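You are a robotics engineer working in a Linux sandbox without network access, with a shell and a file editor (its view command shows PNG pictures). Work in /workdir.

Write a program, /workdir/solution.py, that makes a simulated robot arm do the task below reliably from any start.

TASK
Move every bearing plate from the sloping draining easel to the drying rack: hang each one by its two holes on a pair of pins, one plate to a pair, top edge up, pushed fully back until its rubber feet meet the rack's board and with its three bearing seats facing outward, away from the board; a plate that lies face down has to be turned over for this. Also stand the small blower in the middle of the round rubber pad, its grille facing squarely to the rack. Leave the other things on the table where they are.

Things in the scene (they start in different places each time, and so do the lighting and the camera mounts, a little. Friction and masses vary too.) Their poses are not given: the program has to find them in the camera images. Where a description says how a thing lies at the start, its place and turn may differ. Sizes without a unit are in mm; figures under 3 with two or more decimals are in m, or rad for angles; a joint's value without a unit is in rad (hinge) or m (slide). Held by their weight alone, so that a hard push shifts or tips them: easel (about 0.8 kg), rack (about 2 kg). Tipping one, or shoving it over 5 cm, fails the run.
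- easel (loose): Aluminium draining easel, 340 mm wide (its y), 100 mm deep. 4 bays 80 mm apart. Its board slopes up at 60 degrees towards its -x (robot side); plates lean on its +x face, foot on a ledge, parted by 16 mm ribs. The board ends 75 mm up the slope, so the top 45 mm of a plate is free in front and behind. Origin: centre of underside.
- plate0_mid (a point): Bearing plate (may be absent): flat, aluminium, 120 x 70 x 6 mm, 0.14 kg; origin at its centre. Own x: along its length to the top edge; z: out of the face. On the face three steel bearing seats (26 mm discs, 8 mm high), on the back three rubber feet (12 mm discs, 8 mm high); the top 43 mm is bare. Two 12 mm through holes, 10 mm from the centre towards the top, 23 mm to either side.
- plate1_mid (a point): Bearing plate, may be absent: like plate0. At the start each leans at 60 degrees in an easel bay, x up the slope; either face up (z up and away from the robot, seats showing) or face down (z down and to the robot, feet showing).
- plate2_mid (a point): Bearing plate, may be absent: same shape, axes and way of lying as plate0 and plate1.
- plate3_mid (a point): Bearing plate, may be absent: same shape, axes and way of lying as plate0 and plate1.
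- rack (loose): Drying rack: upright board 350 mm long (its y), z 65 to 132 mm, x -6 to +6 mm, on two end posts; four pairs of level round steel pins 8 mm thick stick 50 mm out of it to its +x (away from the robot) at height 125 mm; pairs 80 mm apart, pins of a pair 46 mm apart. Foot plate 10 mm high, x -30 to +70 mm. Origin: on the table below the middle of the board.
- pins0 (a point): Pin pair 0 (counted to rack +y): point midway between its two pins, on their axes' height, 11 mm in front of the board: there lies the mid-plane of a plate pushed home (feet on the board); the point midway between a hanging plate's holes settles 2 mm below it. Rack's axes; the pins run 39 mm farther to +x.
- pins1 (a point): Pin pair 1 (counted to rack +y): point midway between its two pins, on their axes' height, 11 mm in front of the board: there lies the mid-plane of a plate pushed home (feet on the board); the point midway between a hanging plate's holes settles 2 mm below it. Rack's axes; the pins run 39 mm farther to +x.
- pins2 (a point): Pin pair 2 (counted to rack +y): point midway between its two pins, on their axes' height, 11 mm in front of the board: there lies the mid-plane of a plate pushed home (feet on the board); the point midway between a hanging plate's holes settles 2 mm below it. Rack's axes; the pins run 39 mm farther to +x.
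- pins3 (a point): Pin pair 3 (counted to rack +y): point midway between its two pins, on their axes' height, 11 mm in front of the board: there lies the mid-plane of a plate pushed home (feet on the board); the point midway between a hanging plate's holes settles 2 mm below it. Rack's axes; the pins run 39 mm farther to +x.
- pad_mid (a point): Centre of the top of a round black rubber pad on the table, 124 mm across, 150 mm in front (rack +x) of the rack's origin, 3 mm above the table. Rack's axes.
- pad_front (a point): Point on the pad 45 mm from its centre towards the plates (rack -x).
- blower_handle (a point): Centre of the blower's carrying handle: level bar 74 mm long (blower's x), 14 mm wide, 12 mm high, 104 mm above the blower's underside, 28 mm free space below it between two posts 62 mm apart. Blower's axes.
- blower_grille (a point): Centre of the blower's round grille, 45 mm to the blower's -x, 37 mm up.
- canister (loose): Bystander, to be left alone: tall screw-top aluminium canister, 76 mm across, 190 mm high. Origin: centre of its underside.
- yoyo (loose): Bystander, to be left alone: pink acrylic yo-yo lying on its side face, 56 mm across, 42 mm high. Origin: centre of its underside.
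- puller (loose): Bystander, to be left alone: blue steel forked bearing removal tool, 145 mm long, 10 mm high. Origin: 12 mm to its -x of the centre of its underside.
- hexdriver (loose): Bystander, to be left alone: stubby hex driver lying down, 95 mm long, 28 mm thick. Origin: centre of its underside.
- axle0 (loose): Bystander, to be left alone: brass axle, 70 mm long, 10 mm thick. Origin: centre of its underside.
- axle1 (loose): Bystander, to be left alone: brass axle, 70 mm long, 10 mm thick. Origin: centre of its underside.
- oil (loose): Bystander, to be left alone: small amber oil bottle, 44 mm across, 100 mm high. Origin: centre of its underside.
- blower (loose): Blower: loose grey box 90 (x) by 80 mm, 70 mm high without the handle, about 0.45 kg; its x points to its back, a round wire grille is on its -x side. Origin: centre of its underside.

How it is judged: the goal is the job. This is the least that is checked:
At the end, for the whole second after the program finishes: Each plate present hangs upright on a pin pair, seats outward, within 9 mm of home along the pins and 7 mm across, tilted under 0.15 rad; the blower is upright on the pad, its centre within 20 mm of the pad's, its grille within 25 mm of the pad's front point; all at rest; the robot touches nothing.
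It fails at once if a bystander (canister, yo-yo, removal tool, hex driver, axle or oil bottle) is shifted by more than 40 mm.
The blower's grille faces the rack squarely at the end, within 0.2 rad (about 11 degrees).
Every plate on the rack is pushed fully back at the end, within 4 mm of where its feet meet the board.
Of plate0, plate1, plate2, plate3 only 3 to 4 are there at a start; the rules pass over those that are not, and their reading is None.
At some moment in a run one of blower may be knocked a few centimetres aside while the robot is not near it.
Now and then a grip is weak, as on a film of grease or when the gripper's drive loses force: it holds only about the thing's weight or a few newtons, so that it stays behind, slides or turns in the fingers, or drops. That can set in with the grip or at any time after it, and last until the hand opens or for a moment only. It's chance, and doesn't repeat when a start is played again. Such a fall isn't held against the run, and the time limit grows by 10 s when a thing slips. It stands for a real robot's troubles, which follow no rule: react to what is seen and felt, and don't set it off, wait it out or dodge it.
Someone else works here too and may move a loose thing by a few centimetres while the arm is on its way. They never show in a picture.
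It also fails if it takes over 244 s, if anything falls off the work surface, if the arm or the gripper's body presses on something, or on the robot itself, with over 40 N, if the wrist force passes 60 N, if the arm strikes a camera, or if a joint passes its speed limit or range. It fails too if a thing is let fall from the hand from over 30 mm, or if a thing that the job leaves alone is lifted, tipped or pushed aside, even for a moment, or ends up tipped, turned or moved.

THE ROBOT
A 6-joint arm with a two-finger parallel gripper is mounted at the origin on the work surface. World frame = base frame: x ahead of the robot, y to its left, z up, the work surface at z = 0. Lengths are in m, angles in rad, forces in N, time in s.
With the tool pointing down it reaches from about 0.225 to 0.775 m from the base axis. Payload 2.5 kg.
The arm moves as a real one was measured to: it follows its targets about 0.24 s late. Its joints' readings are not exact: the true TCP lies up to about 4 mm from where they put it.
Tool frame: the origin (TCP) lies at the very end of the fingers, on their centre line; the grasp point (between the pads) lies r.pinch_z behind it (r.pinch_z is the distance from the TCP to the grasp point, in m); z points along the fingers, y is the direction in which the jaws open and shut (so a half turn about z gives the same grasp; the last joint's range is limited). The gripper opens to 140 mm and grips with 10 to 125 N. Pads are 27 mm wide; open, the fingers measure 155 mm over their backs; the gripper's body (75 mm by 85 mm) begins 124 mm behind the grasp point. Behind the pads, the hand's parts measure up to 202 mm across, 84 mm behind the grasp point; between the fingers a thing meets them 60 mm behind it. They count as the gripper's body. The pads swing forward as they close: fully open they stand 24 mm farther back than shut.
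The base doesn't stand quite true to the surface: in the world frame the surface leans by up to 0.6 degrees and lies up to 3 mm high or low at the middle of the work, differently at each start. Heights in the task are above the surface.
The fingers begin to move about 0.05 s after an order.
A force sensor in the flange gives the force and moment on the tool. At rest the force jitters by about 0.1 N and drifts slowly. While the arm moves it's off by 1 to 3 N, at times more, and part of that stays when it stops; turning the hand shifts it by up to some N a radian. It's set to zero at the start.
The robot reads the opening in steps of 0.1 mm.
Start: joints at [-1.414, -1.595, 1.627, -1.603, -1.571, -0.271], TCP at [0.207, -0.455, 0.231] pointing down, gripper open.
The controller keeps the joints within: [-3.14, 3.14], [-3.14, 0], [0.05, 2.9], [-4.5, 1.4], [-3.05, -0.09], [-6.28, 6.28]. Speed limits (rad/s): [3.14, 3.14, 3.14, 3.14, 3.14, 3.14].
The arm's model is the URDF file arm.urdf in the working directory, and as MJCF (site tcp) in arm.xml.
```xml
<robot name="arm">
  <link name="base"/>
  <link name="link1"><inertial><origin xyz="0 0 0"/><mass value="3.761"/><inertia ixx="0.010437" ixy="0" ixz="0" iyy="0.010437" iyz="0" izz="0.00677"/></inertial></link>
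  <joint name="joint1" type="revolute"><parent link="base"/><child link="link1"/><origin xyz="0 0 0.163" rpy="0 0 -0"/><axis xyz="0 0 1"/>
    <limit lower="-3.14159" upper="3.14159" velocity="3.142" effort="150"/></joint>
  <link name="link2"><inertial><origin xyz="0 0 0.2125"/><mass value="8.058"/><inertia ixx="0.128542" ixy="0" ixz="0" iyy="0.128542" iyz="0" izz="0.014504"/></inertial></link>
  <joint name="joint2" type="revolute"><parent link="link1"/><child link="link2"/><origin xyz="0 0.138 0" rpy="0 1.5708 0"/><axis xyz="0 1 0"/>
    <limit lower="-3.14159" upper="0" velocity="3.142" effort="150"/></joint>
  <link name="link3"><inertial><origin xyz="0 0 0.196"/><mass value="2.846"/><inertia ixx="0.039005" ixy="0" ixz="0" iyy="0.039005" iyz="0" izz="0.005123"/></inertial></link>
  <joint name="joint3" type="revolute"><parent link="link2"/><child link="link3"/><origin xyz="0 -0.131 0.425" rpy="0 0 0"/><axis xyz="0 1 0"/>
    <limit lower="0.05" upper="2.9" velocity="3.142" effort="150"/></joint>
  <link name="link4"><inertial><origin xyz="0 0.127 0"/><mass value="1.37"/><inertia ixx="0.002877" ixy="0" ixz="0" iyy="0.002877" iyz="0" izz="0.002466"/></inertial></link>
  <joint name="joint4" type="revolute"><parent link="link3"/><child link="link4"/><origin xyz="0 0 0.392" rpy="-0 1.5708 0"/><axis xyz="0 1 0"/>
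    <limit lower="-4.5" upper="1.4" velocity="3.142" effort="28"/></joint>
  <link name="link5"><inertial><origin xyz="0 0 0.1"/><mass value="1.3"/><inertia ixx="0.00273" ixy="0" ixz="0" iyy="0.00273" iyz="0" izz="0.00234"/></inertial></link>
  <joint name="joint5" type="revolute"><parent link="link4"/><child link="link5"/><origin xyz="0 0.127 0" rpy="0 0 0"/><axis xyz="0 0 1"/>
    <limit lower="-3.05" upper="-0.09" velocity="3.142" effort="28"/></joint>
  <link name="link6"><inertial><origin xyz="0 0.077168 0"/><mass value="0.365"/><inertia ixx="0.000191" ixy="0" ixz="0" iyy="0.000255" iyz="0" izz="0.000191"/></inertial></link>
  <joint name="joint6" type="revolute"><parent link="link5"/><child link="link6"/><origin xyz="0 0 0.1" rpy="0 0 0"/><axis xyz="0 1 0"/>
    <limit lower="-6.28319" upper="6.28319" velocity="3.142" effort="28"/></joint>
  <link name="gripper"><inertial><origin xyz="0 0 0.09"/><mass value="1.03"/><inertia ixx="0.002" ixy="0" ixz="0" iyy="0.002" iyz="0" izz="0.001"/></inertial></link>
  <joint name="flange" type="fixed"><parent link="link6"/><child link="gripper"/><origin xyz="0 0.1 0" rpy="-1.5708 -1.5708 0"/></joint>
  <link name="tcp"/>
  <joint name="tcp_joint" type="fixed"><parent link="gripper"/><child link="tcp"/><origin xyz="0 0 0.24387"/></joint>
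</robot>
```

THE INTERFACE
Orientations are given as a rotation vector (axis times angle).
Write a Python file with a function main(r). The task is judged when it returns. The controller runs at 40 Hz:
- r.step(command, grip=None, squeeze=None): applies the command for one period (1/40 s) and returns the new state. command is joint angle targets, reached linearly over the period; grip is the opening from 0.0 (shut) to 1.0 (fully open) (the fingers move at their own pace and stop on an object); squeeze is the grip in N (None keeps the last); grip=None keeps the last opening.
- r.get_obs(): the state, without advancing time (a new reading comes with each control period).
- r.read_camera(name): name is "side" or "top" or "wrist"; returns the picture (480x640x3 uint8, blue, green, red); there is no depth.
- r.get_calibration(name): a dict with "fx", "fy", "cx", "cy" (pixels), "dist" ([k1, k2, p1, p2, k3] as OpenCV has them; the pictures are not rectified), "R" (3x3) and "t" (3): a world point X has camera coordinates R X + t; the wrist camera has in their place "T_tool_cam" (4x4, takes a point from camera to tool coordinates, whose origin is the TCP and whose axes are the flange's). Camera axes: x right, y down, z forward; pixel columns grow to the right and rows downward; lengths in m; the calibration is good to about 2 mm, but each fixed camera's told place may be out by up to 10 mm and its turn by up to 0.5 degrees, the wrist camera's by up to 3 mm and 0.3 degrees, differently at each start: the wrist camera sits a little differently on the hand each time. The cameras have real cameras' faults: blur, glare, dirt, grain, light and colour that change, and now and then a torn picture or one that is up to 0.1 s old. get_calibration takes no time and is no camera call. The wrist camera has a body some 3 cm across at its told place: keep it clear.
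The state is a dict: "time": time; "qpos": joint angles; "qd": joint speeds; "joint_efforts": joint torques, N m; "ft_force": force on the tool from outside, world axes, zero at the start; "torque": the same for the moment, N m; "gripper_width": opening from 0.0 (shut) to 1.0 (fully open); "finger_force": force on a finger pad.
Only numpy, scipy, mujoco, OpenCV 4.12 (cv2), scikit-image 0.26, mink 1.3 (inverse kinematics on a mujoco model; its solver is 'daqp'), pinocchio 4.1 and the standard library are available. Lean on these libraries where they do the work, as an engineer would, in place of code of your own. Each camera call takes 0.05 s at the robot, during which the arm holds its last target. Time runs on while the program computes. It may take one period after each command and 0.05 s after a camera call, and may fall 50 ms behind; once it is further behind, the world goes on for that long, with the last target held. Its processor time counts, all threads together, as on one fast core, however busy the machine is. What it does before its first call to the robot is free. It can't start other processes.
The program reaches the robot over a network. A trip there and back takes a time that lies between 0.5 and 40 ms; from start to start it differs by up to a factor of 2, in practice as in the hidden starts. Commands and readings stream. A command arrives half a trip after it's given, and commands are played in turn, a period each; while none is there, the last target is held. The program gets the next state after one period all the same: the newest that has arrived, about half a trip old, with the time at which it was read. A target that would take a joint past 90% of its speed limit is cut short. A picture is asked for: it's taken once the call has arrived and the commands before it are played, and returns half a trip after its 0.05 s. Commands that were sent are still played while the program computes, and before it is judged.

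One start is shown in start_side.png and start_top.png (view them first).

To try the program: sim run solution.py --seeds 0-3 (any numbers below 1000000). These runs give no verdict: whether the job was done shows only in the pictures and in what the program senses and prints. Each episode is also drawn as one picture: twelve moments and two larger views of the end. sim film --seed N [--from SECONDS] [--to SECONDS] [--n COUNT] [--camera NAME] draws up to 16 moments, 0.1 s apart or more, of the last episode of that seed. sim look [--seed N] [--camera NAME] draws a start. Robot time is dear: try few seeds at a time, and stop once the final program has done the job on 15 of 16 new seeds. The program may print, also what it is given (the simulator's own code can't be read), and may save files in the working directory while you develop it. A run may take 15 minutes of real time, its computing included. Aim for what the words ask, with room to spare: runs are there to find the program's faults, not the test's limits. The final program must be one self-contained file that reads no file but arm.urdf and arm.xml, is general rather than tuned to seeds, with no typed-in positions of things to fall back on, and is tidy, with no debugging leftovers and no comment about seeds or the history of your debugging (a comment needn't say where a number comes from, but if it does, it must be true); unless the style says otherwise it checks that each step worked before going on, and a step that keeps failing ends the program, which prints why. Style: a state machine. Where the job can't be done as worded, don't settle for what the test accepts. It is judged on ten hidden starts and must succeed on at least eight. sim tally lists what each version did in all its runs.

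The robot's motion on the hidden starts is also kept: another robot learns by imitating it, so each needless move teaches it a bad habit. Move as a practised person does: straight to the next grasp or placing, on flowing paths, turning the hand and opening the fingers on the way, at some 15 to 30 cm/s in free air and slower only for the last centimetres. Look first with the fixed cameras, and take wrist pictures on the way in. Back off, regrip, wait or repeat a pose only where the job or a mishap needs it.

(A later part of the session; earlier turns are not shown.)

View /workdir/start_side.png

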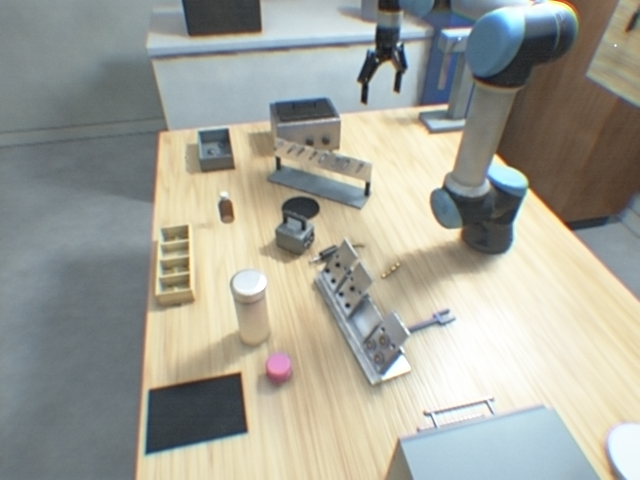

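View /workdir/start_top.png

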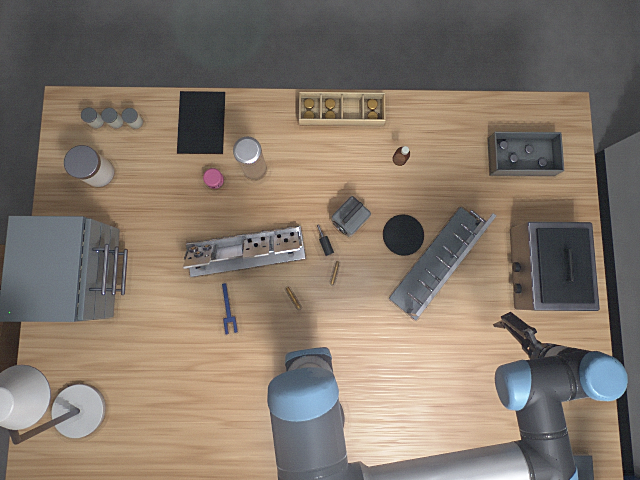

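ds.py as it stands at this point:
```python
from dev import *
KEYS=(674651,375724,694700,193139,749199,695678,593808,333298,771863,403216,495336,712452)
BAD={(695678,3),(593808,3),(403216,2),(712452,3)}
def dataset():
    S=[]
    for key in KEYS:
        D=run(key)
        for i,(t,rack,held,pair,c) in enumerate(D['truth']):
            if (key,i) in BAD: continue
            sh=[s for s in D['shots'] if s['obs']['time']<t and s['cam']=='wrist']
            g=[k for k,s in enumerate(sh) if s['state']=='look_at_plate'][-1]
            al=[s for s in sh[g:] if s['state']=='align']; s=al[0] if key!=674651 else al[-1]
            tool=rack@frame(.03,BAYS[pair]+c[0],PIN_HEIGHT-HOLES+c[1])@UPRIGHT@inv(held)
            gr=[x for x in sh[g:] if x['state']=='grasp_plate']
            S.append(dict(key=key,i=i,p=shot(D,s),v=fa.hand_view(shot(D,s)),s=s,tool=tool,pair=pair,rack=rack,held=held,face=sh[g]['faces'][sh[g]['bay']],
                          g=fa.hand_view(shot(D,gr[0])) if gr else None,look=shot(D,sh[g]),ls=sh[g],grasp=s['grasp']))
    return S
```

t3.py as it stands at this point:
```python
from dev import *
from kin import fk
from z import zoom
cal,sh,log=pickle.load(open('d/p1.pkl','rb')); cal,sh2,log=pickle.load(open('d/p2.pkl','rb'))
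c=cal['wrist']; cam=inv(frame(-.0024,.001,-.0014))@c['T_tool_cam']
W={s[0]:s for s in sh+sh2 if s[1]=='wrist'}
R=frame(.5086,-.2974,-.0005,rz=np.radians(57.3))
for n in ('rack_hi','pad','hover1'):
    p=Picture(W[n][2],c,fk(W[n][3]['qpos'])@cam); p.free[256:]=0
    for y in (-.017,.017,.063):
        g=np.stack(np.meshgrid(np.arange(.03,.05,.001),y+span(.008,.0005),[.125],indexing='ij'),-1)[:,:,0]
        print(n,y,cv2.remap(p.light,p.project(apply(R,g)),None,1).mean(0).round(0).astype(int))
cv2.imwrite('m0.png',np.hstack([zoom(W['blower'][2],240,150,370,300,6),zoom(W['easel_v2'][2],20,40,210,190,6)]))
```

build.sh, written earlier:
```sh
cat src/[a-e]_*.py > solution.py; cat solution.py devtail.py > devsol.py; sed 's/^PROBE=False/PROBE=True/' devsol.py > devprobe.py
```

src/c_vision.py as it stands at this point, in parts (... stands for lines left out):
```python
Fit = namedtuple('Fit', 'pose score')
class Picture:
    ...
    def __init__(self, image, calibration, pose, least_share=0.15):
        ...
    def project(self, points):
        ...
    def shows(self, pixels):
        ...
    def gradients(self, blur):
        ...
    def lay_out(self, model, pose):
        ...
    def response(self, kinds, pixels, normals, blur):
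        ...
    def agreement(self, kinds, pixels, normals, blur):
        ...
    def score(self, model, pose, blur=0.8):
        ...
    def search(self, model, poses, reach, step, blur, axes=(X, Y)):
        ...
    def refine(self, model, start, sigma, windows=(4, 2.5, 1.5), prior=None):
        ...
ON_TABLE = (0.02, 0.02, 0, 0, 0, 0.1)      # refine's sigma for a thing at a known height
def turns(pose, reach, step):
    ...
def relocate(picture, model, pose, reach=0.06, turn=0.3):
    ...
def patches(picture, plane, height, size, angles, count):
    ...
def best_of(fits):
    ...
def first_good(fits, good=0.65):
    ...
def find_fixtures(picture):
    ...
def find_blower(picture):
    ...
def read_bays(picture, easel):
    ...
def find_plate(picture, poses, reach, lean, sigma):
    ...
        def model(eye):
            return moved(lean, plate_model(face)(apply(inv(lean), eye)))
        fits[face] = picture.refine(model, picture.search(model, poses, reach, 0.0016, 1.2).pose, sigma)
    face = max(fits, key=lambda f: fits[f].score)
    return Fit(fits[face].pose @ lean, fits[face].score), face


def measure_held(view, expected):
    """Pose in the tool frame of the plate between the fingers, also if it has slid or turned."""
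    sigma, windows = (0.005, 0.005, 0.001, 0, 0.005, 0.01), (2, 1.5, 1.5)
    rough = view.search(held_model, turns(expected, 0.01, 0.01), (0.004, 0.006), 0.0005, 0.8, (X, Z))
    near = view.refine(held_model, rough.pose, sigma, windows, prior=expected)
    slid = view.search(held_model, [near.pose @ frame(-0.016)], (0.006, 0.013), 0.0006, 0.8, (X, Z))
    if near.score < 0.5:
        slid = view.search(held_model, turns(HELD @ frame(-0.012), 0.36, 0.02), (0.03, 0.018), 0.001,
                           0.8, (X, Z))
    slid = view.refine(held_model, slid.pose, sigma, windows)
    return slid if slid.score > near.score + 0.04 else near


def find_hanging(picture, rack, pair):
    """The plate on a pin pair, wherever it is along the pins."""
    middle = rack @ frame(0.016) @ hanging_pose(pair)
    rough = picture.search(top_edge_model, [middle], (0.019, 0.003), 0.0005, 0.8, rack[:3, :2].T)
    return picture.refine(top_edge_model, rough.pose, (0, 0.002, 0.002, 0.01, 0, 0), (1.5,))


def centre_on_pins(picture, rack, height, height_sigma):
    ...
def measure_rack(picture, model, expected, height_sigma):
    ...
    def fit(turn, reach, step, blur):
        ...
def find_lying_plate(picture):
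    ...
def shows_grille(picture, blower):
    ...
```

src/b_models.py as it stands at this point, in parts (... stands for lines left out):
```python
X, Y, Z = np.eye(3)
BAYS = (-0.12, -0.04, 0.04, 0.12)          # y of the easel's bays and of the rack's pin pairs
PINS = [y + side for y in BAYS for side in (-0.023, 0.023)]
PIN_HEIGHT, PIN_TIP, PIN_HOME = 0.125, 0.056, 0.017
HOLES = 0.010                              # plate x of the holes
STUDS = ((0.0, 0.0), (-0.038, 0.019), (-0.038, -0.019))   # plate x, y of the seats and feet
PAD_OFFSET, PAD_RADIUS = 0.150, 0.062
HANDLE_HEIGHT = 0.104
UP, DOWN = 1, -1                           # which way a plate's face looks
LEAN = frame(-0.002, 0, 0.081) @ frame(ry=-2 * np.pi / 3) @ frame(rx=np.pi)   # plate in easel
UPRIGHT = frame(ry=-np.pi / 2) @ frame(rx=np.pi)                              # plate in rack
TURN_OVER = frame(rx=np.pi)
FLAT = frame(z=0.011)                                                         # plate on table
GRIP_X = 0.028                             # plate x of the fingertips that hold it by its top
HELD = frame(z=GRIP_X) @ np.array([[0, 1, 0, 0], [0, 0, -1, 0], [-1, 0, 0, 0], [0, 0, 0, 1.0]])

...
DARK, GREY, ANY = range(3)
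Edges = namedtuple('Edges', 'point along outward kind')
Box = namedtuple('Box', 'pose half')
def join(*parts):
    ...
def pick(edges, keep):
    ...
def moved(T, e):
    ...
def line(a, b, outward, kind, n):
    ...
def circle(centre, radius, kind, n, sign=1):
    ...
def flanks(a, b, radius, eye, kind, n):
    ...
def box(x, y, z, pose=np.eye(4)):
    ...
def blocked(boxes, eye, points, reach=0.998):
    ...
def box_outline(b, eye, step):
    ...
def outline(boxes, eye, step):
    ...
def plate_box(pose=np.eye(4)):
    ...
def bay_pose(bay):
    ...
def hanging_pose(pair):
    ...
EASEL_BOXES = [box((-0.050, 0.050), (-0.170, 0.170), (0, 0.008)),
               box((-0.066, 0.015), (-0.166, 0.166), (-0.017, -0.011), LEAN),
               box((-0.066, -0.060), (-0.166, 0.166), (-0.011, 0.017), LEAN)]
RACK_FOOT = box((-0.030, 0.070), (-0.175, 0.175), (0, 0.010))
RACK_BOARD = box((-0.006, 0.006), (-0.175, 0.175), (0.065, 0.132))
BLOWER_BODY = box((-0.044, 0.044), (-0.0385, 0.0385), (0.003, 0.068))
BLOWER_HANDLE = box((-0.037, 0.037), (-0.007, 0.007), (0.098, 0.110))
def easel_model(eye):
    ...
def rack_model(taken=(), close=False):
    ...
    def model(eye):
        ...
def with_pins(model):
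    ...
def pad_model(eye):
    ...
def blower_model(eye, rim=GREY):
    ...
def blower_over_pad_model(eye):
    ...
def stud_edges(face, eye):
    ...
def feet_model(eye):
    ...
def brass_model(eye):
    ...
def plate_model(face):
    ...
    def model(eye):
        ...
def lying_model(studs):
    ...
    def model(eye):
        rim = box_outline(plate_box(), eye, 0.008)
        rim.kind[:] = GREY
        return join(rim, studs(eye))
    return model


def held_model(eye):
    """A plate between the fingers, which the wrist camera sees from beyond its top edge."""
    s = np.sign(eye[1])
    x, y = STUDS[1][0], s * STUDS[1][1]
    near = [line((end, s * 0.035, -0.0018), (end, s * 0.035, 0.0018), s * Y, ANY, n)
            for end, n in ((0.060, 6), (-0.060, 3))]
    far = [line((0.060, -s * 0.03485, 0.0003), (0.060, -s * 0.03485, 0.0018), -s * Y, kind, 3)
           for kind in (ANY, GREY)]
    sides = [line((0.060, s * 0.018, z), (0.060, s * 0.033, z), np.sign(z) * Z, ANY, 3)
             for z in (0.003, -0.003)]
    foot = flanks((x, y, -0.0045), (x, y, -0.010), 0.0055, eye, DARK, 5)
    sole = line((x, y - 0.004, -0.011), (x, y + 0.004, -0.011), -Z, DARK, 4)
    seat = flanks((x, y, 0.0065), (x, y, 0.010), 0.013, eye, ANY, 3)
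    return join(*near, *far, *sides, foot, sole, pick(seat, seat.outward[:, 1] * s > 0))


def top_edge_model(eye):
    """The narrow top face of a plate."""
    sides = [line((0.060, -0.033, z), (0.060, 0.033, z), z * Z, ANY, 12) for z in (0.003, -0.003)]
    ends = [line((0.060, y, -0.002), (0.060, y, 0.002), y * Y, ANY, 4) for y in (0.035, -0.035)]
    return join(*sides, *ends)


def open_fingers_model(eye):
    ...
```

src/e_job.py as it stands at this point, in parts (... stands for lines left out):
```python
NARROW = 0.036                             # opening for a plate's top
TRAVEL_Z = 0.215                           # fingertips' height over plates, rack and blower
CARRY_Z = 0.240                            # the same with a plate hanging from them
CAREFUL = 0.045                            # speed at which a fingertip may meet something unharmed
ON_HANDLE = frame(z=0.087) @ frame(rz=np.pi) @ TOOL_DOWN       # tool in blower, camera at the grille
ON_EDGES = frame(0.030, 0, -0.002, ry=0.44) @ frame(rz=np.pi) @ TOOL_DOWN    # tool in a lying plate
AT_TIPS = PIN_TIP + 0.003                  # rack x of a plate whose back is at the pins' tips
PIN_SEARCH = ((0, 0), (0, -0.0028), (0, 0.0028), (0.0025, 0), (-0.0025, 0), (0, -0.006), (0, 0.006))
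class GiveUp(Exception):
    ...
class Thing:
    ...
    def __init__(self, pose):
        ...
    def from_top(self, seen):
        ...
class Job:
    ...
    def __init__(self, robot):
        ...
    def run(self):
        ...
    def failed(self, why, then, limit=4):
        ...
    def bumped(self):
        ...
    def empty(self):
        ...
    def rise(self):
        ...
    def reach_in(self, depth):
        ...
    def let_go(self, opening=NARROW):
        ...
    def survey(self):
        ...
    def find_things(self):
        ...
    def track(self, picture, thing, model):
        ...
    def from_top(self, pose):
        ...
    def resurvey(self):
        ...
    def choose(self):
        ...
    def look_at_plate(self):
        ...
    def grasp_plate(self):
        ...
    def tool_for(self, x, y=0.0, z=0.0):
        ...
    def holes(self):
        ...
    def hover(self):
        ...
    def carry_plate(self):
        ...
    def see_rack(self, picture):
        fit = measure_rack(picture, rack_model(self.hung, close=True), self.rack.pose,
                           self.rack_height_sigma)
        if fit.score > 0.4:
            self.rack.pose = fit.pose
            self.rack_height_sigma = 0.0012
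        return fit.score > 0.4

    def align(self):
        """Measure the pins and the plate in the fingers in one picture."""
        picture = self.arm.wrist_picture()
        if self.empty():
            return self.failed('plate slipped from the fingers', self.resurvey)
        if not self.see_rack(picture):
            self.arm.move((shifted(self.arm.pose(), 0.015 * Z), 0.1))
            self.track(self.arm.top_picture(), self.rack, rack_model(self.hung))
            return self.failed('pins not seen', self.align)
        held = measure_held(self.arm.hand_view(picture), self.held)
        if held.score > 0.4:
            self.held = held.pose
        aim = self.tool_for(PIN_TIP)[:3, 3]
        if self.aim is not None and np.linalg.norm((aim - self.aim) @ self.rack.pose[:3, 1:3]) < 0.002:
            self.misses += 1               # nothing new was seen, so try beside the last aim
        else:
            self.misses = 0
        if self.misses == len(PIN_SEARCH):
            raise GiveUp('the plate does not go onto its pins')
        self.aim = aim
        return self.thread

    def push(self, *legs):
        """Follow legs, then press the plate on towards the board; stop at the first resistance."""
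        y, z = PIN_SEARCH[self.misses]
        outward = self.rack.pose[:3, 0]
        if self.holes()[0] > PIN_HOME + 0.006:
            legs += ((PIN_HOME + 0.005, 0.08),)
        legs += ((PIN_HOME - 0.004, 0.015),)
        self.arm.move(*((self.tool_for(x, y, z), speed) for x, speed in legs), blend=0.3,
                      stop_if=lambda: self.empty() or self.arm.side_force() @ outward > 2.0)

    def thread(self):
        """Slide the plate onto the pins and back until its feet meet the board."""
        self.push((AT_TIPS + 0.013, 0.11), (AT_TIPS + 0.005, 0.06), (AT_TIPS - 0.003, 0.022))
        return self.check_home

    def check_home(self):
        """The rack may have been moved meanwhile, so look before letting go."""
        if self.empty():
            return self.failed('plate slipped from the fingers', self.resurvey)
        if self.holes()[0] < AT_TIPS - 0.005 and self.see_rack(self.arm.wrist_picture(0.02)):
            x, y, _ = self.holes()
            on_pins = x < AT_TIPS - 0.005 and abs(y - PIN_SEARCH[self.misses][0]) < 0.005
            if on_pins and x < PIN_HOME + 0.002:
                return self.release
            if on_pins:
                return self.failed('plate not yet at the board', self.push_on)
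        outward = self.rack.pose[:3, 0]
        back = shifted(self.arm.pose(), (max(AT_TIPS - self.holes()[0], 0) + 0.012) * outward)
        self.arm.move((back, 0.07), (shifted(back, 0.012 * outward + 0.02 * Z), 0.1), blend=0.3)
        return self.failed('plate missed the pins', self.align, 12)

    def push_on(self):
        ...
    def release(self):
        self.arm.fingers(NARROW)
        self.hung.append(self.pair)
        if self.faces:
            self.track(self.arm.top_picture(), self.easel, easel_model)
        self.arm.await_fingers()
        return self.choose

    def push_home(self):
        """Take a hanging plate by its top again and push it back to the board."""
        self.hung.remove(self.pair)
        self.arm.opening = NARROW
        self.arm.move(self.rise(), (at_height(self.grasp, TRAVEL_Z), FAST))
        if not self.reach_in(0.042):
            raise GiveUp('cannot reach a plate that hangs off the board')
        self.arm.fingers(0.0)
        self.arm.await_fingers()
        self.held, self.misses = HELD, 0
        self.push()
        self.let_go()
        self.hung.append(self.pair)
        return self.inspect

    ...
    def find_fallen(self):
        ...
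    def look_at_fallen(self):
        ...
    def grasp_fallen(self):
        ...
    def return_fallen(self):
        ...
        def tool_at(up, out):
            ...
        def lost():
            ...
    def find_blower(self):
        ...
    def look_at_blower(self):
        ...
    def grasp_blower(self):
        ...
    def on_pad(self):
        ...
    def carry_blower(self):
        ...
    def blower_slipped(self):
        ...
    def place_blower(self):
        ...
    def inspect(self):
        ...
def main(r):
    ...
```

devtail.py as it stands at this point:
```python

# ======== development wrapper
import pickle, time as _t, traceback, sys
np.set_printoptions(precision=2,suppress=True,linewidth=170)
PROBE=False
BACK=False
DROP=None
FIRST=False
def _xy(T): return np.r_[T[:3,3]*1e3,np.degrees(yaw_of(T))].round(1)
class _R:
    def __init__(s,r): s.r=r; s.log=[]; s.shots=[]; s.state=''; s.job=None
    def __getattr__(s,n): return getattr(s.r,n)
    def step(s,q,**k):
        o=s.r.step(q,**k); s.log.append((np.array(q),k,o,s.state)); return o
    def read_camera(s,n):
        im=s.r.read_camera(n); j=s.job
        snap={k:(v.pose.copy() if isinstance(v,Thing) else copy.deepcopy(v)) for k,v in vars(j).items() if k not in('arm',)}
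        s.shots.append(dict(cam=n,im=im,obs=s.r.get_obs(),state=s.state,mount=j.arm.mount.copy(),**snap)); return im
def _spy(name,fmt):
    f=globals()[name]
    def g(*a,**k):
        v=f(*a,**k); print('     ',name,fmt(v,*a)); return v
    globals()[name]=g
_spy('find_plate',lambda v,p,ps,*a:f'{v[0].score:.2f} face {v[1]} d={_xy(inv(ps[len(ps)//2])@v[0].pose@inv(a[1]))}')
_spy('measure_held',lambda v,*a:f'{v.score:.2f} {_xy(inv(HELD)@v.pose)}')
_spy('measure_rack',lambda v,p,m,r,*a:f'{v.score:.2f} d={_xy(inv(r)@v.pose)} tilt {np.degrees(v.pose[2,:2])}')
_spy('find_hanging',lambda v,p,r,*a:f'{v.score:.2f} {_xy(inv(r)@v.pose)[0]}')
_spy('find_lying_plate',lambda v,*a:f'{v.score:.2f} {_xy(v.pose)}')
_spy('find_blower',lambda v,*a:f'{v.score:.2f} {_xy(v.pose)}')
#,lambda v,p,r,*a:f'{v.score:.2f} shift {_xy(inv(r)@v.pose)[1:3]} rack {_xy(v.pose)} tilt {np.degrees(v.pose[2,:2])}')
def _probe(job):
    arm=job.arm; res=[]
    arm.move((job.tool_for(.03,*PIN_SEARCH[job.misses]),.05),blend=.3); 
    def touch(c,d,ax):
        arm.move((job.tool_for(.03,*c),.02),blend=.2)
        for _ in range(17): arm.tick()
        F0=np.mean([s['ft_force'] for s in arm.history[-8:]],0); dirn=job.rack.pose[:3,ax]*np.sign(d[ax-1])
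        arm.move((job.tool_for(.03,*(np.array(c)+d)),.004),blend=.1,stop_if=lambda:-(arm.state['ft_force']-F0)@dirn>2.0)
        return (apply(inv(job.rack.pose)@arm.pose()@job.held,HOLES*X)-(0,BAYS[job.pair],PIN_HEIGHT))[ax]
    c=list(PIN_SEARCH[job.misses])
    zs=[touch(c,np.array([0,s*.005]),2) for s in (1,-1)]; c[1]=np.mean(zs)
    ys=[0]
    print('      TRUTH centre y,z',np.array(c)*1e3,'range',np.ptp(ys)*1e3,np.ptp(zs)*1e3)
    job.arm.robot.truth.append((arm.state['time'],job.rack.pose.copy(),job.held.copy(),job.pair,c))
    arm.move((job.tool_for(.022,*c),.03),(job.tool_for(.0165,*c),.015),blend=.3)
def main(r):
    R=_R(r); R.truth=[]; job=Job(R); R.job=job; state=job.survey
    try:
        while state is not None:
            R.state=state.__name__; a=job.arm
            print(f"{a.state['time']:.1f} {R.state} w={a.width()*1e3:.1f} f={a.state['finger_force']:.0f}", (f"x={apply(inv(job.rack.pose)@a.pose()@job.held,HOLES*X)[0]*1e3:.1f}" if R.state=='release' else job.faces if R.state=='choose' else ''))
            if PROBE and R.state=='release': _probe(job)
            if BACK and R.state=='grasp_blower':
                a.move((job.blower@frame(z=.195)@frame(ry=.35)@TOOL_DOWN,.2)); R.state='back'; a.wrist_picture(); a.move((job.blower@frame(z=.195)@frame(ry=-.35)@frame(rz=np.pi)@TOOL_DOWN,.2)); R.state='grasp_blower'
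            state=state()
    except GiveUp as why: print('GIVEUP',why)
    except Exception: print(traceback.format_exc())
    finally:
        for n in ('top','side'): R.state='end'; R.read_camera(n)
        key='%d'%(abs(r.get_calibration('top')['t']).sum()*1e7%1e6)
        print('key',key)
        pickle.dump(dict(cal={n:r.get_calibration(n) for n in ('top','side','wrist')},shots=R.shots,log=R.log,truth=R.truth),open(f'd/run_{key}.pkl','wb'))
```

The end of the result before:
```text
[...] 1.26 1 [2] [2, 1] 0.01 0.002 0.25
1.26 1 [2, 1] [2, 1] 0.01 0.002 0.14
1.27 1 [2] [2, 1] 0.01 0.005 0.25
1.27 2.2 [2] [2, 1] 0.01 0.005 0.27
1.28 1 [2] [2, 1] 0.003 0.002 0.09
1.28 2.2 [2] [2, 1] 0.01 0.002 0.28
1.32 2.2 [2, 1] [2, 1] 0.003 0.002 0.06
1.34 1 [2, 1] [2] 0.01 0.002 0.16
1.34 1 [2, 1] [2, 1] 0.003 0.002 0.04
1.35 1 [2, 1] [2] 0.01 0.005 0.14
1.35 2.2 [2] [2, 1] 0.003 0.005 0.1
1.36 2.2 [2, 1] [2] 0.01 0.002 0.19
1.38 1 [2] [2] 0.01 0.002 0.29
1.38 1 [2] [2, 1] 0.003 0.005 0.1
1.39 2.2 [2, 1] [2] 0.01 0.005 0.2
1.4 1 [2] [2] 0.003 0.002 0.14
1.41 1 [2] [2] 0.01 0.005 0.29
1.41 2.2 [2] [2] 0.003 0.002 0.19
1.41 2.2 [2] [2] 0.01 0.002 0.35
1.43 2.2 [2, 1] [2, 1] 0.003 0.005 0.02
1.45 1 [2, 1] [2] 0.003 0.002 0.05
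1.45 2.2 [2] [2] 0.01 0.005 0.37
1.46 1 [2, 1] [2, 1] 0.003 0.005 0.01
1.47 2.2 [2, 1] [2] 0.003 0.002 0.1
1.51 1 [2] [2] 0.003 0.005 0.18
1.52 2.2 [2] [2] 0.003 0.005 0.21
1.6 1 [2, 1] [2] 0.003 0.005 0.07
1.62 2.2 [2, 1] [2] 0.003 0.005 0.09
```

```bash
cd /workdir; cat > t3.py <<'E'
from ds import *
S=dataset(); I=[]
for d,(k,i,z) in zip(S,pickle.load(open('d/pz.pkl','rb'))):
    if k not in (333298,403216,771863,193139) or (k,i)==(193139,3): continue
    v=d['v']; f=v.refine(held_model,d['held'],(.005,.005,.001,0,.005,.01),(2,1.5,1.5),prior=HELD@frame(-.003))
    e=z-apply(d['tool']@f.pose,HOLES*X)[2]
    T=v.refine(held_model,f.pose@frame(e),(0,.005,.001,0,.005,.01),(2,1.5)).pose
    I.append(txt(np.vstack([draw(v,[(held_model,T)],7,r) for r in ((285,195,325,250),(285,352,325,382))]),'%d %.1f'%(k%1000,e*1e3)))
cv2.imwrite('m0.png',grid(I,7))
for k in KEYS:
    D=run(k); s=D['shots'][2]; print(k,xy(D['cal']['wrist']['T_tool_cam']@inv(s['mount'])),D['cal']['wrist']['fy'],D['cal']['wrist']['dist'])
E
python t3.py
```

View /workdir/m0.png

```text
674651 [-2.9  1.   0.   0.1] 431.4266666666666 [-0.0606  0.06    0.      0.      0.    ]
375724 [-0.7  0.5 -2.  -0. ] 431.4266666666666 [-0.0606  0.06    0.      0.      0.    ]
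694700 [-1.   1.2 -2.4 -0.1] 431.4266666666666 [-0.0606  0.06    0.      0.      0.    ]
193139 [-1.5 -0.2 -1.4 -0.4] 431.4266666666666 [-0.0606  0.06    0.      0.      0.    ]
749199 [-1.6 -0.5 -1.   0.1] 431.4266666666666 [-0.0606  0.06    0.      0.      0.    ]
695678 [-2.4 -1.7  0.8 -0.1] 431.4266666666666 [-0.0606  0.06    0.      0.      0.    ]
593808 [-3.2  1.6  0.6  0. ] 431.4266666666666 [-0.0606  0.06    0.      0.      0.    ]
333298 [-0.1 -0.  -2.1 -0.1] 431.4266666666666 [-0.0606  0.06    0.      0.      0.    ]
771863 [-0.9  2.2 -1.9  0. ] 431.4266666666666 [-0.0606  0.06    0.      0.      0.    ]
403216 [-2.1  1.1 -1.1 -0. ] 431.4266666666666 [-0.0606  0.06    0.      0.      0.    ]
495336 [-0.9 -2.4 -2.4 -0.2] 431.4266666666666 [-0.0606  0.06    0.      0.      0.    ]
712452 [-2.6  0.1 -1.8  0.1] 431.4266666666666 [-0.0606  0.06    0.      0.      0.    ]
```

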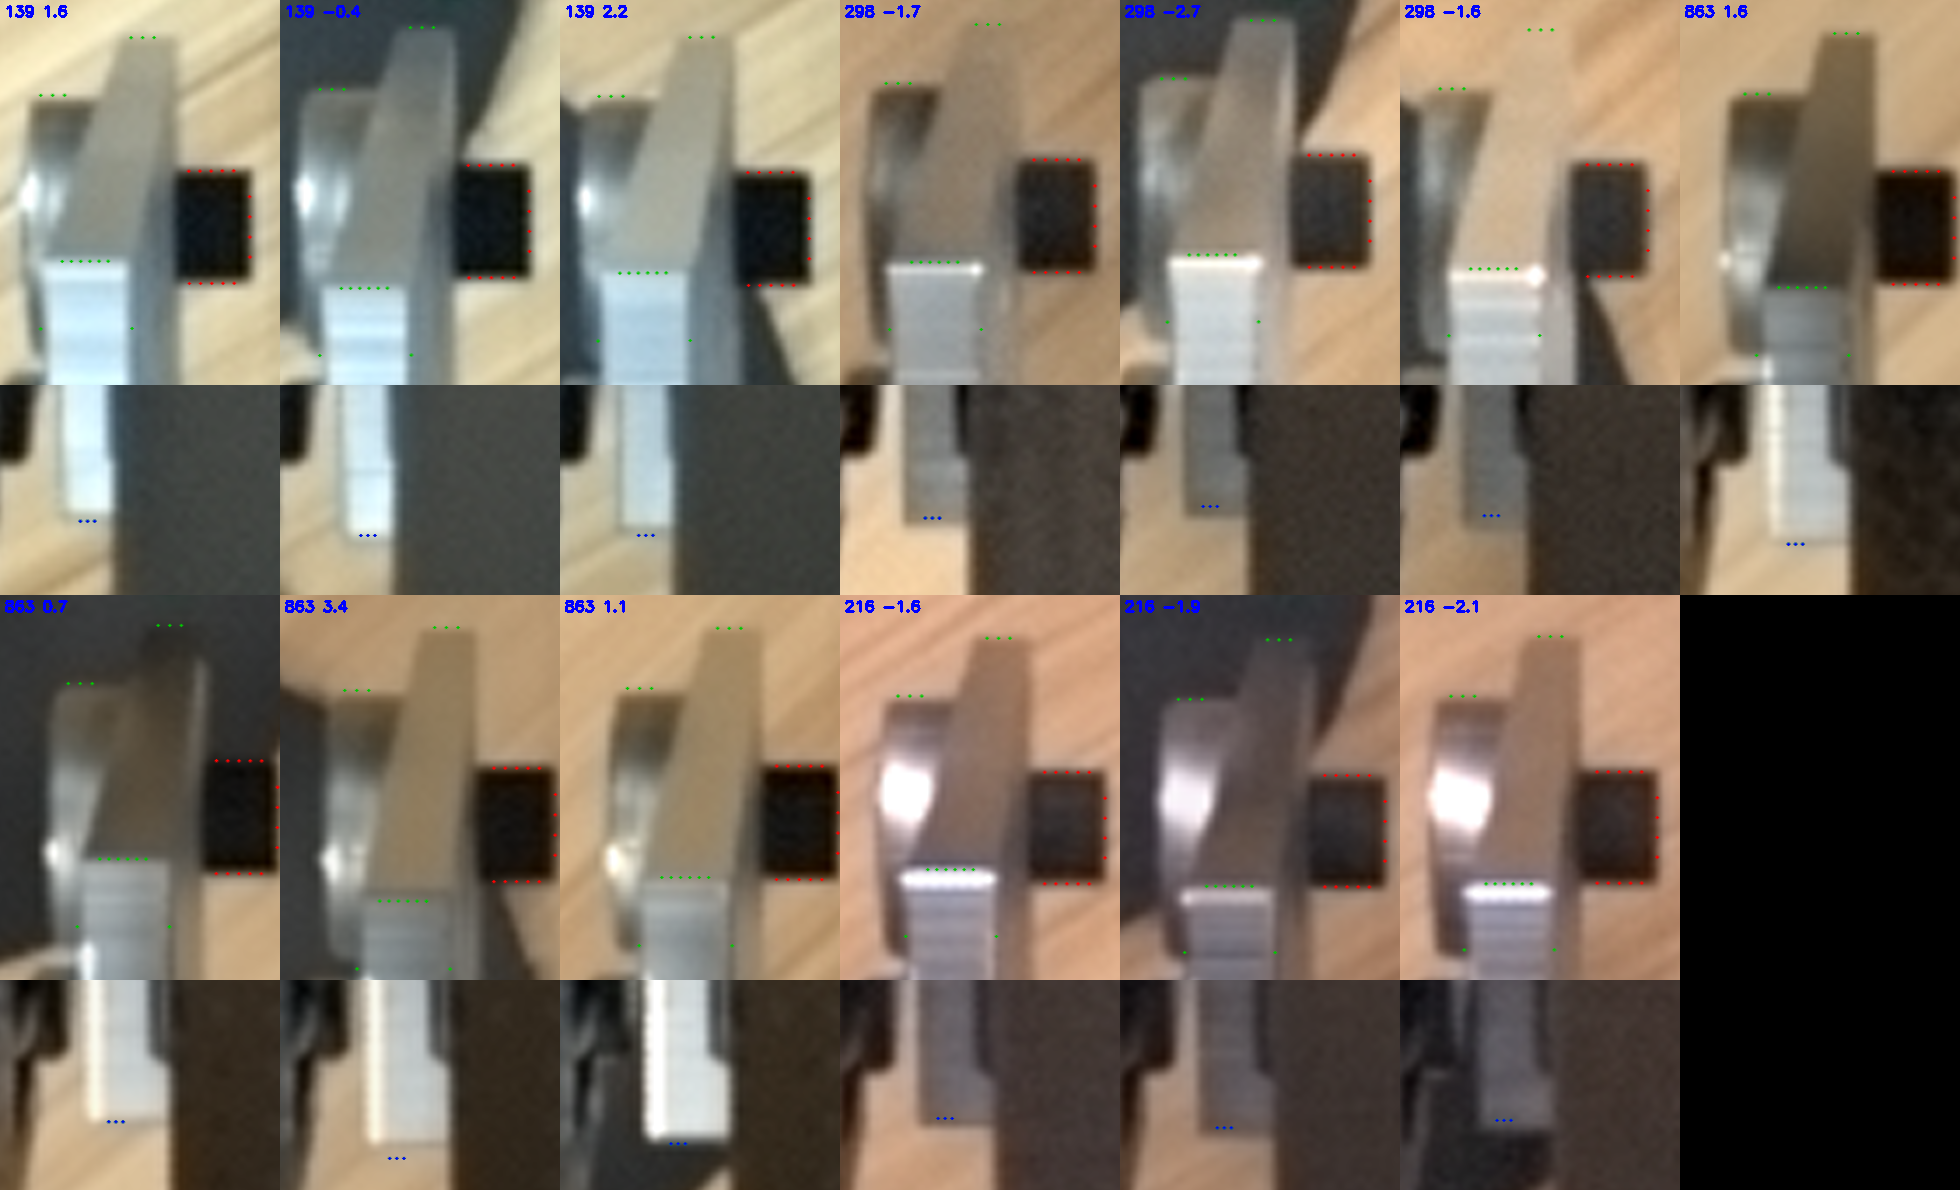

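```bash
cd /workdir; cat > t3.py <<'E'
from ds import *
S=dataset(); A=[]
st=span(6,.25)
def prof(v,T,a,b,plane):
    px=v.project(apply(T,np.linspace(a,b,6))); g=px[:,None]+st[:,None]*np.array([0,1.])
    return cv2.remap(plane,g.astype('f4'),None,cv2.INTER_CUBIC).mean(0)
E=[];P=[]
for d,(k,i,z) in zip(S,pickle.load(open('d/pz.pkl','rb'))):
    if (k,i)==(749199,2): continue
    v=d['v']; f=v.refine(held_model,d['held'],(.005,.005,.001,0,.005,.01),(2,1.5,1.5),prior=HELD@frame(-.003))
    E.append((z-apply(d['tool']@f.pose,HOLES*X)[2])*1e3); s=np.sign(apply(inv(f.pose),v.pose[:3,3])[1])
    P.append([prof(v,f.pose,(.06,s*.035,-.0015),(.06,s*.035,.0015),pl) for pl in (v.light,v.grey)]+[prof(v,f.pose,(.06,-s*.03485,.0003),(.06,-s*.03485,.0018),pl) for pl in (v.light,v.grey)])
E=np.array(E);P=np.array(P); print(E.std(),E.mean())
def cen(p,w,pw,c=0):
    g=np.abs(np.gradient(p,axis=1))**pw*np.exp(-.5*((st-c)/w)**4); return (g*st).sum(1)/g.sum(1)
F={}
for j,n in enumerate(('nl','ng','fl','fg')):
    for w in (2,3,4):
        for pw in (1,2): F[f'{n} w{w} p{pw}']=cen(P[:,j],w,pw)
L=np.log(P[:,0]); F['glint']=L[:,24:33].max(1)-L[:,38:].mean(1); F['farpol']=np.tanh(3*np.log(P[:,2,8:14].mean(1)/P[:,2,34:40].mean(1)))
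def reg(*ks):
    M=np.c_[np.ones(len(E)),*[F[k] for k in ks]]; c=np.linalg.lstsq(M,E,rcond=None)[0]; return (E-M@c).std().round(2),ks,c.round(2),np.abs(E-M@c).max().round(1)
for r in sorted((reg(k) for k in F),key=lambda r:r[0])[:6]: print(r)
for r in sorted((reg(*k) for k in itertools.combinations(F,2)),key=lambda r:r[0])[:8]: print(r)
E
python t3.py
```

```text
1.270608209658185 0.24903842027377332
(np.float64(0.94), ('nl w2 p1',), array([ 0.83, -3.57]), np.float64(2.2))
(np.float64(0.95), ('nl w2 p2',), array([ 0.73, -3.2 ]), np.float64(2.2))
(np.float64(1.03), ('glint',), array([ 0.64, -4.9 ]), np.float64(2.7))
(np.float64(1.07), ('nl w3 p1',), array([ 0.94, -2.02]), np.float64(2.6))
(np.float64(1.13), ('nl w3 p2',), array([ 0.66, -1.43]), np.float64(3.0))
(np.float64(1.16), ('fg w3 p1',), array([0.18, 1.24]), np.float64(3.0))
(np.float64(0.79), ('nl w2 p1', 'fg w4 p1'), array([ 0.72, -3.69,  0.9 ]), np.float64(2.2))
(np.float64(0.8), ('nl w2 p1', 'fl w4 p1'), array([ 1.03, -4.31,  1.72]), np.float64(1.9))
(np.float64(0.81), ('nl w2 p1', 'fg w3 p1'), array([ 0.75, -3.44,  1.12]), np.float64(2.2))
(np.float64(0.82), ('nl w2 p1', 'fg w3 p2'), array([ 0.8 , -3.49,  0.66]), np.float64(2.2))
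(np.float64(0.83), ('nl w2 p1', 'fg w4 p2'), array([ 0.76, -3.72,  0.48]), np.float64(2.2))
(np.float64(0.83), ('nl w2 p2', 'fl w4 p1'), array([ 0.88, -3.75,  1.57]), np.float64(1.8))
(np.float64(0.83), ('nl w2 p2', 'fg w4 p1'), array([ 0.61, -3.22,  0.82]), np.float64(2.1))
(np.float64(0.84), ('nl w2 p1', 'fl w3 p1'), array([ 0.96, -4.24,  1.63]), np.float64(1.9))
```

```bash
cd /workdir; python - <<'E'
s=open('src/c_vision.py').read()
s=s.replace('''def measure_held(view, expected):''','''def corner_offset(view, plate, y, z):
    """Plate y of the middle of the bevel at the top edge's corner near y; it may glint or be dull."""
    along = span(0.0011, 0.0001)
    points = np.stack(np.meshgrid([0.060], y + span(0.0012, 0.0001), np.linspace(*z, 6)), -1)[:, 0]
    profile = cv2.remap(view.light, view.project(apply(plate, points)), None, cv2.INTER_CUBIC).mean(1)
    return np.average(along, weights=np.abs(profile[2:] - profile[:-2]) + 1e-6)


def measure_held(view, expected):''')
open('src/c_vision.py','w').write(s)
E
cat > t3.py <<'E'
from ds import *
S=dataset()
for d,(k,i,z) in zip(S,pickle.load(open('d/pz.pkl','rb'))): d['pz']=z
S=[d for d in S if (d['key'],d['i'])!=(749199,2)]
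for d in S:
    v=d['v']; r=v.search(held_model, turns(HELD@frame(-.003), 0.01, 0.01), (0.004, 0.006), 0.0005, 0.8, (X, Z))
    d['f']=v.refine(held_model,r.pose,(.005,.005,.001,0,.005,.01),(2,1.5,1.5),prior=HELD@frame(-.003))
    sl=v.search(held_model, [d['f'].pose @ frame(-0.016)], (0.006, 0.013), 0.0006, 0.8, (X, Z)); d['sl']=v.refine(held_model,sl.pose,(.005,.005,.001,0,.005,.01),(2,1.5,1.5))
E=np.array([(d['pz']-apply(d['tool']@d['f'].pose,HOLES*X)[2])*1e3 for d in S]); print(E.std(),E.mean())
print([round(d['sl'].score-d['f'].score,2) for d in S]); print([round(d['f'].score,2) for d in S])
def cen(v,T,y,z,w,n):
    al=span(w,.0001); T=T.copy()
    c=0
    for _ in range(n):
        pts=np.stack(np.meshgrid([0.060], y+c+span(w+.0001, 0.0001), np.linspace(*z, 6)), -1)[:, 0]
        p=cv2.remap(v.light, v.project(apply(T, pts)), None, cv2.INTER_CUBIC).mean(1)
        c+=np.average(al,weights=np.abs(p[2:]-p[:-2])+1e-6)
    return c*1e3
for wn in (.0008,.001,.0013):
  for wf in (.001,.0015,.002):
    for n in (1,3):
        F=[]
        for d in S:
            s=np.sign(apply(inv(d['f'].pose),d['v'].pose[:3,3])[1])
            F.append([1,s*cen(d['v'],d['f'].pose,s*.035,(-.0015,.0015),wn,n),-s*cen(d['v'],d['f'].pose,-s*.03485,(.0003,.0018),wf,n)])
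        F=np.array(F); c=np.linalg.lstsq(F,E,rcond=None)[0]; R=E-F@c; print(wn,wf,n,c.round(2),R.std().round(2),abs(R).max().round(1),s)
E
python t3.py
```

```text
1.3361501800681865 0.2941365874877936
[-0.02, -0.04, -0.01, 0.0, -0.01, -0.0, 0.0, 0.0, -0.0, -0.0, -0.02, -0.0, 0.0, -0.0, -0.0, -0.03, 0.0, -0.0, 0.0, 0.01, -0.0, -0.03, -0.02, 0.0, -0.0, -0.04, -0.0, 0.0, 0.0, -0.0, -0.0, -0.03, -0.02, 0.0, -0.0, 0.0, -0.0, 0.0, -0.02, 0.0, -0.0]
[0.83, 0.82, 0.77, 0.8, 0.83, 0.9, 0.88, 0.88, 0.63, 0.65, 0.53, 0.9, 0.88, 0.84, 0.8, 0.84, 0.82, 0.76, 0.83, 0.84, 0.74, 0.82, 0.83, 0.56, 0.82, 0.87, 0.75, 0.83, 0.83, 0.79, 0.77, 0.88, 0.82, 0.82, 0.78, 0.8, 0.79, 0.84, 0.75, 0.8, 0.84]
0.0008 0.001 1 [0.65 8.49 2.03] 1.11 2.8 1.0
0.0008 0.001 3 [0.64 5.79 1.83] 1.01 2.2 1.0
0.0008 0.0015 1 [0.65 8.77 2.63] 1.07 2.1 1.0
0.0008 0.0015 3 [0.63 5.69 2.06] 0.99 2.0 1.0
0.0008 0.002 1 [0.69 8.87 2.9 ] 1.04 2.0 1.0
0.0008 0.002 3 [0.66 5.9  2.11] 0.95 1.8 1.0
0.001 0.001 1 [0.85 8.03 2.94] 0.96 2.4 1.0
0.001 0.001 3 [0.8  5.23 2.02] 0.95 2.1 1.0
0.001 0.0015 1 [0.85 8.15 3.3 ] 0.9 1.8 1.0
0.001 0.0015 3 [0.79 5.15 2.25] 0.93 2.0 1.0
0.001 0.002 1 [0.89 8.18 3.47] 0.86 1.8 1.0
0.001 0.002 3 [0.83 5.35 2.28] 0.89 1.7 1.0
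0.0013 0.001 1 [1.1  6.65 2.88] 0.93 2.0 1.0
0.0013 0.001 3 [0.96 3.83 1.52] 1.08 2.5 1.0
0.0013 0.0015 1 [1.1  6.68 3.16] 0.88 1.9 1.0
0.0013 0.0015 3 [0.96 3.83 1.87] 1.06 2.4 1.0
0.0013 0.002 1 [1.15 6.78 3.42] 0.84 1.9 1.0
0.0013 0.002 3 [1.01 4.02 1.97] 1.02 2.3 1.0
```

```bash
cd /workdir; python - <<'E'
s=open('src/c_vision.py').read()
a=s.index("def corner_offset"); b=s.index("def find_hanging")
s=s[:a]+'''def bevel_offset(view, plate, y, z, reach):
    """How far along plate y the middle of the change in brightness at a top corner lies from y."""
    offsets = span(reach + 0.0001, 0.0001)
    points = np.stack(np.meshgrid([0.060], y + offsets, np.linspace(*z, 6)), -1)[:, 0]
    profile = cv2.remap(view.light, view.project(apply(plate, points)), None, cv2.INTER_CUBIC).mean(1)
    return np.average(offsets[1:-1], weights=np.abs(profile[2:] - profile[:-2]) + 1e-6)


def measure_held(view, expected):
    """Pose in the tool frame of the plate between the fingers, also if it has slid or turned."""
    def fit(poses, reach, step, prior=None):
        rough = view.search(held_model, poses, reach, step, 0.8, (X, Z)).pose
        return view.refine(held_model, rough, (0.005, 0.005, 0.001, 0, 0.005, 0.01), (2, 1.5, 1.5), prior)
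    best = fit(turns(expected, 0.01, 0.01), (0.004, 0.007), 0.0005, expected)
    slid = fit(turns(HELD @ frame(-0.011), 0.08, 0.01), (0.007, 0.015), 0.0007)
    if max(best.score, slid.score) < 0.5:
        slid = fit(turns(HELD @ frame(-0.011), 0.36, 0.02), (0.03, 0.016), 0.001)
    if slid.score > best.score + 0.05:
        best = slid
    # The depth comes from the top edge's width, and a glint on a corner's bevel widens it.
    near = bevel_offset(view, best.pose, 0.035, (-0.0015, 0.0015), 0.001)
    far = bevel_offset(view, best.pose, -0.03485, (0.0003, 0.0018), 0.002)
    nearer = np.clip(0.0009 + 8.2 * near - 3.5 * far, -0.003, 0.003)
    return Fit(best.pose @ frame(nearer, 0.2 * nearer), best.score)


'''+s[b:]
open('src/c_vision.py','w').write(s)
s=open('src/b_models.py').read()
s=s.replace("frame(-0.002, 0, 0.081)","frame(-0.002, 0, 0.079)")
a=s.index("def held_model"); b=s.index("def top_edge_model")
s=s[:a]+'''def held_model(eye):
    """A plate between the fingers, which the wrist camera sees from beyond its top edge, on +y."""
    x, y = STUDS[1]
    near = [line((end, 0.035, -0.0018), (end, 0.035, 0.0018), Y, ANY, n)
            for end, n in ((0.060, 6), (-0.060, 3))]
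    far = [line((0.060, -0.03485, 0.0003), (0.060, -0.03485, 0.0018), -Y, kind, 3) for kind in (ANY, GREY)]
    sides = [line((0.060, 0.018, z), (0.060, 0.033, z), z * Z, ANY, 3) for z in (0.003, -0.003)]
    foot = flanks((x, y, -0.0045), (x, y, -0.010), 0.0055, eye, DARK, 5)
    sole = line((x, y - 0.004, -0.011), (x, y + 0.004, -0.011), -Z, DARK, 4)
    seat = flanks((x, y, 0.0065), (x, y, 0.010), 0.013, eye, ANY, 3)
    return join(*near, *far, *sides, foot, sole, pick(seat, seat.outward[:, 1] > 0))


'''+s[b:]
open('src/b_models.py','w').write(s)
s=open('src/e_job.py').read()
s=s.replace('''        held = measure_held(self.arm.hand_view(picture), self.held)
        if held.score > 0.4:
            self.held = held.pose
''','''        held = measure_held(self.arm.hand_view(picture), self.held)
        if held.score > 0.4:
            # The plates stand equally high on the easel, so the earlier ones tell the depth too.
            depth = apply(inv(HELD), held.pose[:3, 3])[0]
            as_before = self.hung and abs(depth) < 0.0035
            self.held = held.pose @ frame(-0.4 * depth if as_before else 0)
''')
s=s.replace('''        self.hung.append(self.pair)
        if self.faces:
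''','''        depth = apply(inv(HELD), self.held[:3, 3])[0] - PIN_SEARCH[self.misses][1]
        if abs(depth) < (0.0045 if self.hung else 0.007):
            self.easel.pose = shifted(self.easel.pose, depth / LEAN[2, 0] * Z)
        self.hung.append(self.pair)
        if self.faces:
''')
s=s.replace('''        if self.holes()[0] > PIN_HOME + 0.006:
            legs += ((PIN_HOME + 0.005, 0.08),)
        legs += ((PIN_HOME - 0.004, 0.015),)
        self.arm.move(*((self.tool_for(x, y, z), speed) for x, speed in legs), blend=0.3,
''','''        legs += ((PIN_HOME + 0.005, 0.08), (PIN_HOME - 0.004, 0.015))
        ahead = [(self.tool_for(x, y, z), speed) for x, speed in legs if x < self.holes()[0]]
        self.arm.move(*ahead, blend=0.3,
''')
s=s.replace('''        outward = self.rack.pose[:3, 0]
        back = shifted(self.arm.pose(), (max(AT_TIPS - self.holes()[0], 0) + 0.012) * outward)
        self.arm.move((back, 0.07), (shifted(back, 0.012 * outward + 0.02 * Z), 0.1), blend=0.3)
''','''        back = max(AT_TIPS - self.holes()[0], 0) + 0.009
        self.arm.move((shifted(self.arm.pose(), back * self.rack.pose[:3, 0]), 0.07), blend=0.25)
''')
s=s.replace("        self.push((AT_TIPS + 0.013, 0.11)","""        if self.holes()[0] < AT_TIPS + 0.006:         # the rack has come closer
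            self.arm.move((self.tool_for(AT_TIPS + 0.01, *self.holes()[1:]), 0.07), blend=0.25)
        self.push((AT_TIPS + 0.013, 0.11)""")
s=s.replace("self.rack_height_sigma = 0.0012","self.rack_height_sigma = 0.0008")
open('src/e_job.py','w').write(s)
s=open('devtail.py').read()
s=s.replace("        o=s.r.step(q,**k);","""        if DROP and s.state=='carry_plate' and not s.dropped and len(s.job.hung)==s.which:
            s.n+=1
            if s.n>s.when: k=dict(k,grip=.12)
            if s.n>s.when+5: s.dropped=True; print('   DROPPED at',s.job.arm.pose()[:3,3])
        o=s.r.step(q,**k);""")
s=s.replace("s.job=None","s.job=None; s.dropped=False; s.n=0; g=np.random.default_rng(int(abs(r.get_calibration('top')['t']).sum()*1e7%1e6)); s.when=g.integers(20,105); s.which=g.integers(0,3)")
open('devtail.py','w').write(s)
E
cat >> build.sh <<'E'
sed 's/^DROP=None/DROP=True/' devsol.py > devdrop.py
E
cat > t3.py <<'E'
from ds import *
S=dataset(); E=[]
for d,(k,i,z) in zip(S,pickle.load(open('d/pz.pkl','rb'))):
    t=time.process_time(); f=measure_held(d['v'],HELD@frame(-.003)); E.append((z-apply(d['tool']@f.pose,HOLES*X)[2])*1e3)
E=np.array(E); print(E.round(1),E.mean(),E.std(),time.process_time()-t)
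E
python t3.py; sh build.sh; sim run devdrop.py --seeds 17-20 > out.txt 2>&1; grep -E "^seed|peaks|TRUTH|trying|GIVE|Done|key|Error|DROP|fallen|lying|File" out.txt
```

```text
[-0.7 -1.1  1.7  0.7  0.9  0.6  0.5  0.3 -0.5 -0.2 -1.6  0.7 -0.7  0.8  0.5 -0.6 -0.9  1.6 -0.6 -0.2 -0.7  1.2  0.8 -0.1  1.5 -0.8 -1.3 -1.1  0.7  0.4  0.8  1.8 -1.
 -1.  -0.2 -0.8 -0.1 -0.3 -1.1  0.6  0.5  0.4] 0.032649648608017834 0.8844812300166459 0.04700984599999991
seed 17: ran (22.47 s, 0.56 s of it while the program computed)
  peaks (forces smoothed over 0.04 s; joint_speed as a share of its limit): {'wrist_N': 3.96, 'joint_speed': 0.64}; upsets: ['blower knocked at 18.7 s']
    10.0 s: plate missed the pins; trying again
    11.4 s: plate missed the pins; trying again
    12.7 s: plate missed the pins; trying again
    14.1 s: plate missed the pins; trying again
    15.3 s: plate missed the pins; trying again
    16.7 s: plate missed the pins; trying again
    18.0 s: plate missed the pins; trying again
    19.4 s: plate missed the pins; trying again
    20.7 s: plate missed the pins; trying again
    GIVEUP the plate does not go onto its pins
    key 439107
seed 18: ran (59.86 s, 3.32 s of it while the program computed)
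  peaks (forces smoothed over 0.04 s; joint_speed as a share of its limit): {'wrist_N': 5.28, 'joint_speed': 0.69}; upsets: ['rack was moved 35 mm at 8.5 s', 'blower knocked at 19.4 s']
    9.3 s: plate missed the pins; trying again
       DROPPED at [0.55 0.09 0.24]
    17.9 s: plate slipped from the fingers; trying again
    42.4 find_fallen w=35.7 f=0 
    44.8 find_fallen w=36.0 f=0 
          find_lying_plate 0.47 [418.9 -89.8  11.  146.8]
    44.8 look_at_fallen w=36.0 f=0 
    47.9 s: fallen plate not seen from the hand; trying again
    49.9 find_fallen w=36.0 f=0 
          find_lying_plate 0.47 [418.7 -89.8  11.  146.8]
    49.9 look_at_fallen w=36.0 f=0 
    53.2 s: fallen plate not seen from the hand; trying again
    55.3 find_fallen w=36.0 f=0 
          find_lying_plate 0.46 [418.7 -89.8  11.  146.7]
    55.3 look_at_fallen w=36.0 f=0 
    GIVEUP fallen plate not seen from the hand
    key 372404
seed 19: ran (52.63 s, 2.71 s of it while the program computed)
  peaks (forces smoothed over 0.04 s; joint_speed as a share of its limit): {'wrist_N': 5.25, 'joint_speed': 0.61}; upsets: ['blower knocked at 7.5 s']
       DROPPED at [0.4  0.31 0.23]
    16.9 s: plate slipped from the fingers; trying again
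    32.2 find_fallen w=35.5 f=0 
    34.6 find_fallen w=36.0 f=0 
          find_lying_plate 0.42 [ 511.1 -134.4   11.   -34.3]
    34.6 look_at_fallen w=36.0 f=0 
    38.4 s: fallen plate not seen from the hand; trying again
    41.1 find_fallen w=36.0 f=0 
          find_lying_plate 0.42 [ 511.  -134.4   11.   -34.3]
    41.1 look_at_fallen w=36.0 f=0 
    44.7 s: fallen plate not seen from the hand; trying again
    47.4 find_fallen w=36.0 f=0 
          find_lying_plate 0.42 [ 511.2 -134.5   11.   -34.2]
    47.4 look_at_fallen w=36.0 f=0 
    GIVEUP fallen plate not seen from the hand
    key 519093
seed 20: ran (87.39 s, 2.79 s of it while the program computed)
  peaks (forces smoothed over 0.04 s; joint_speed as a share of its limit): {'wrist_N': 21.58, 'joint_speed': 0.62}; upsets: ['rack was moved 26 mm at 7.2 s']
       DROPPED at [ 0.49 -0.03  0.23]
    27.7 s: plate slipped from the fingers; trying again
    42.1 find_fallen w=35.7 f=0 
    43.9 find_fallen w=36.0 f=0 
          find_lying_plate 0.87 [ 448.9 -158.7   11.  -110.1]
    43.9 look_at_fallen w=36.0 f=0 
    46.6 grasp_fallen w=88.0 f=0 
    49.8 return_fallen w=66.9 f=43 
    57.5 s: plate not as expected; trying again
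    60.4 s: plate not seen in its bay; trying again
    66.7 s: plate not seen in its bay; trying again
    73.0 s: plate not seen in its bay; trying again
    79.2 s: plate not seen in its bay; trying again
    GIVEUP plate not seen in its bay
    key 685970
seed 17 drawn, picture: /workdir/pics/film_51_17.png
seed 18 drawn, picture: /workdir/pics/film_51_18.png
seed 19 drawn, picture: /workdir/pics/film_51_19.png
seed 20 drawn, picture: /workdir/pics/film_51_20.png
```

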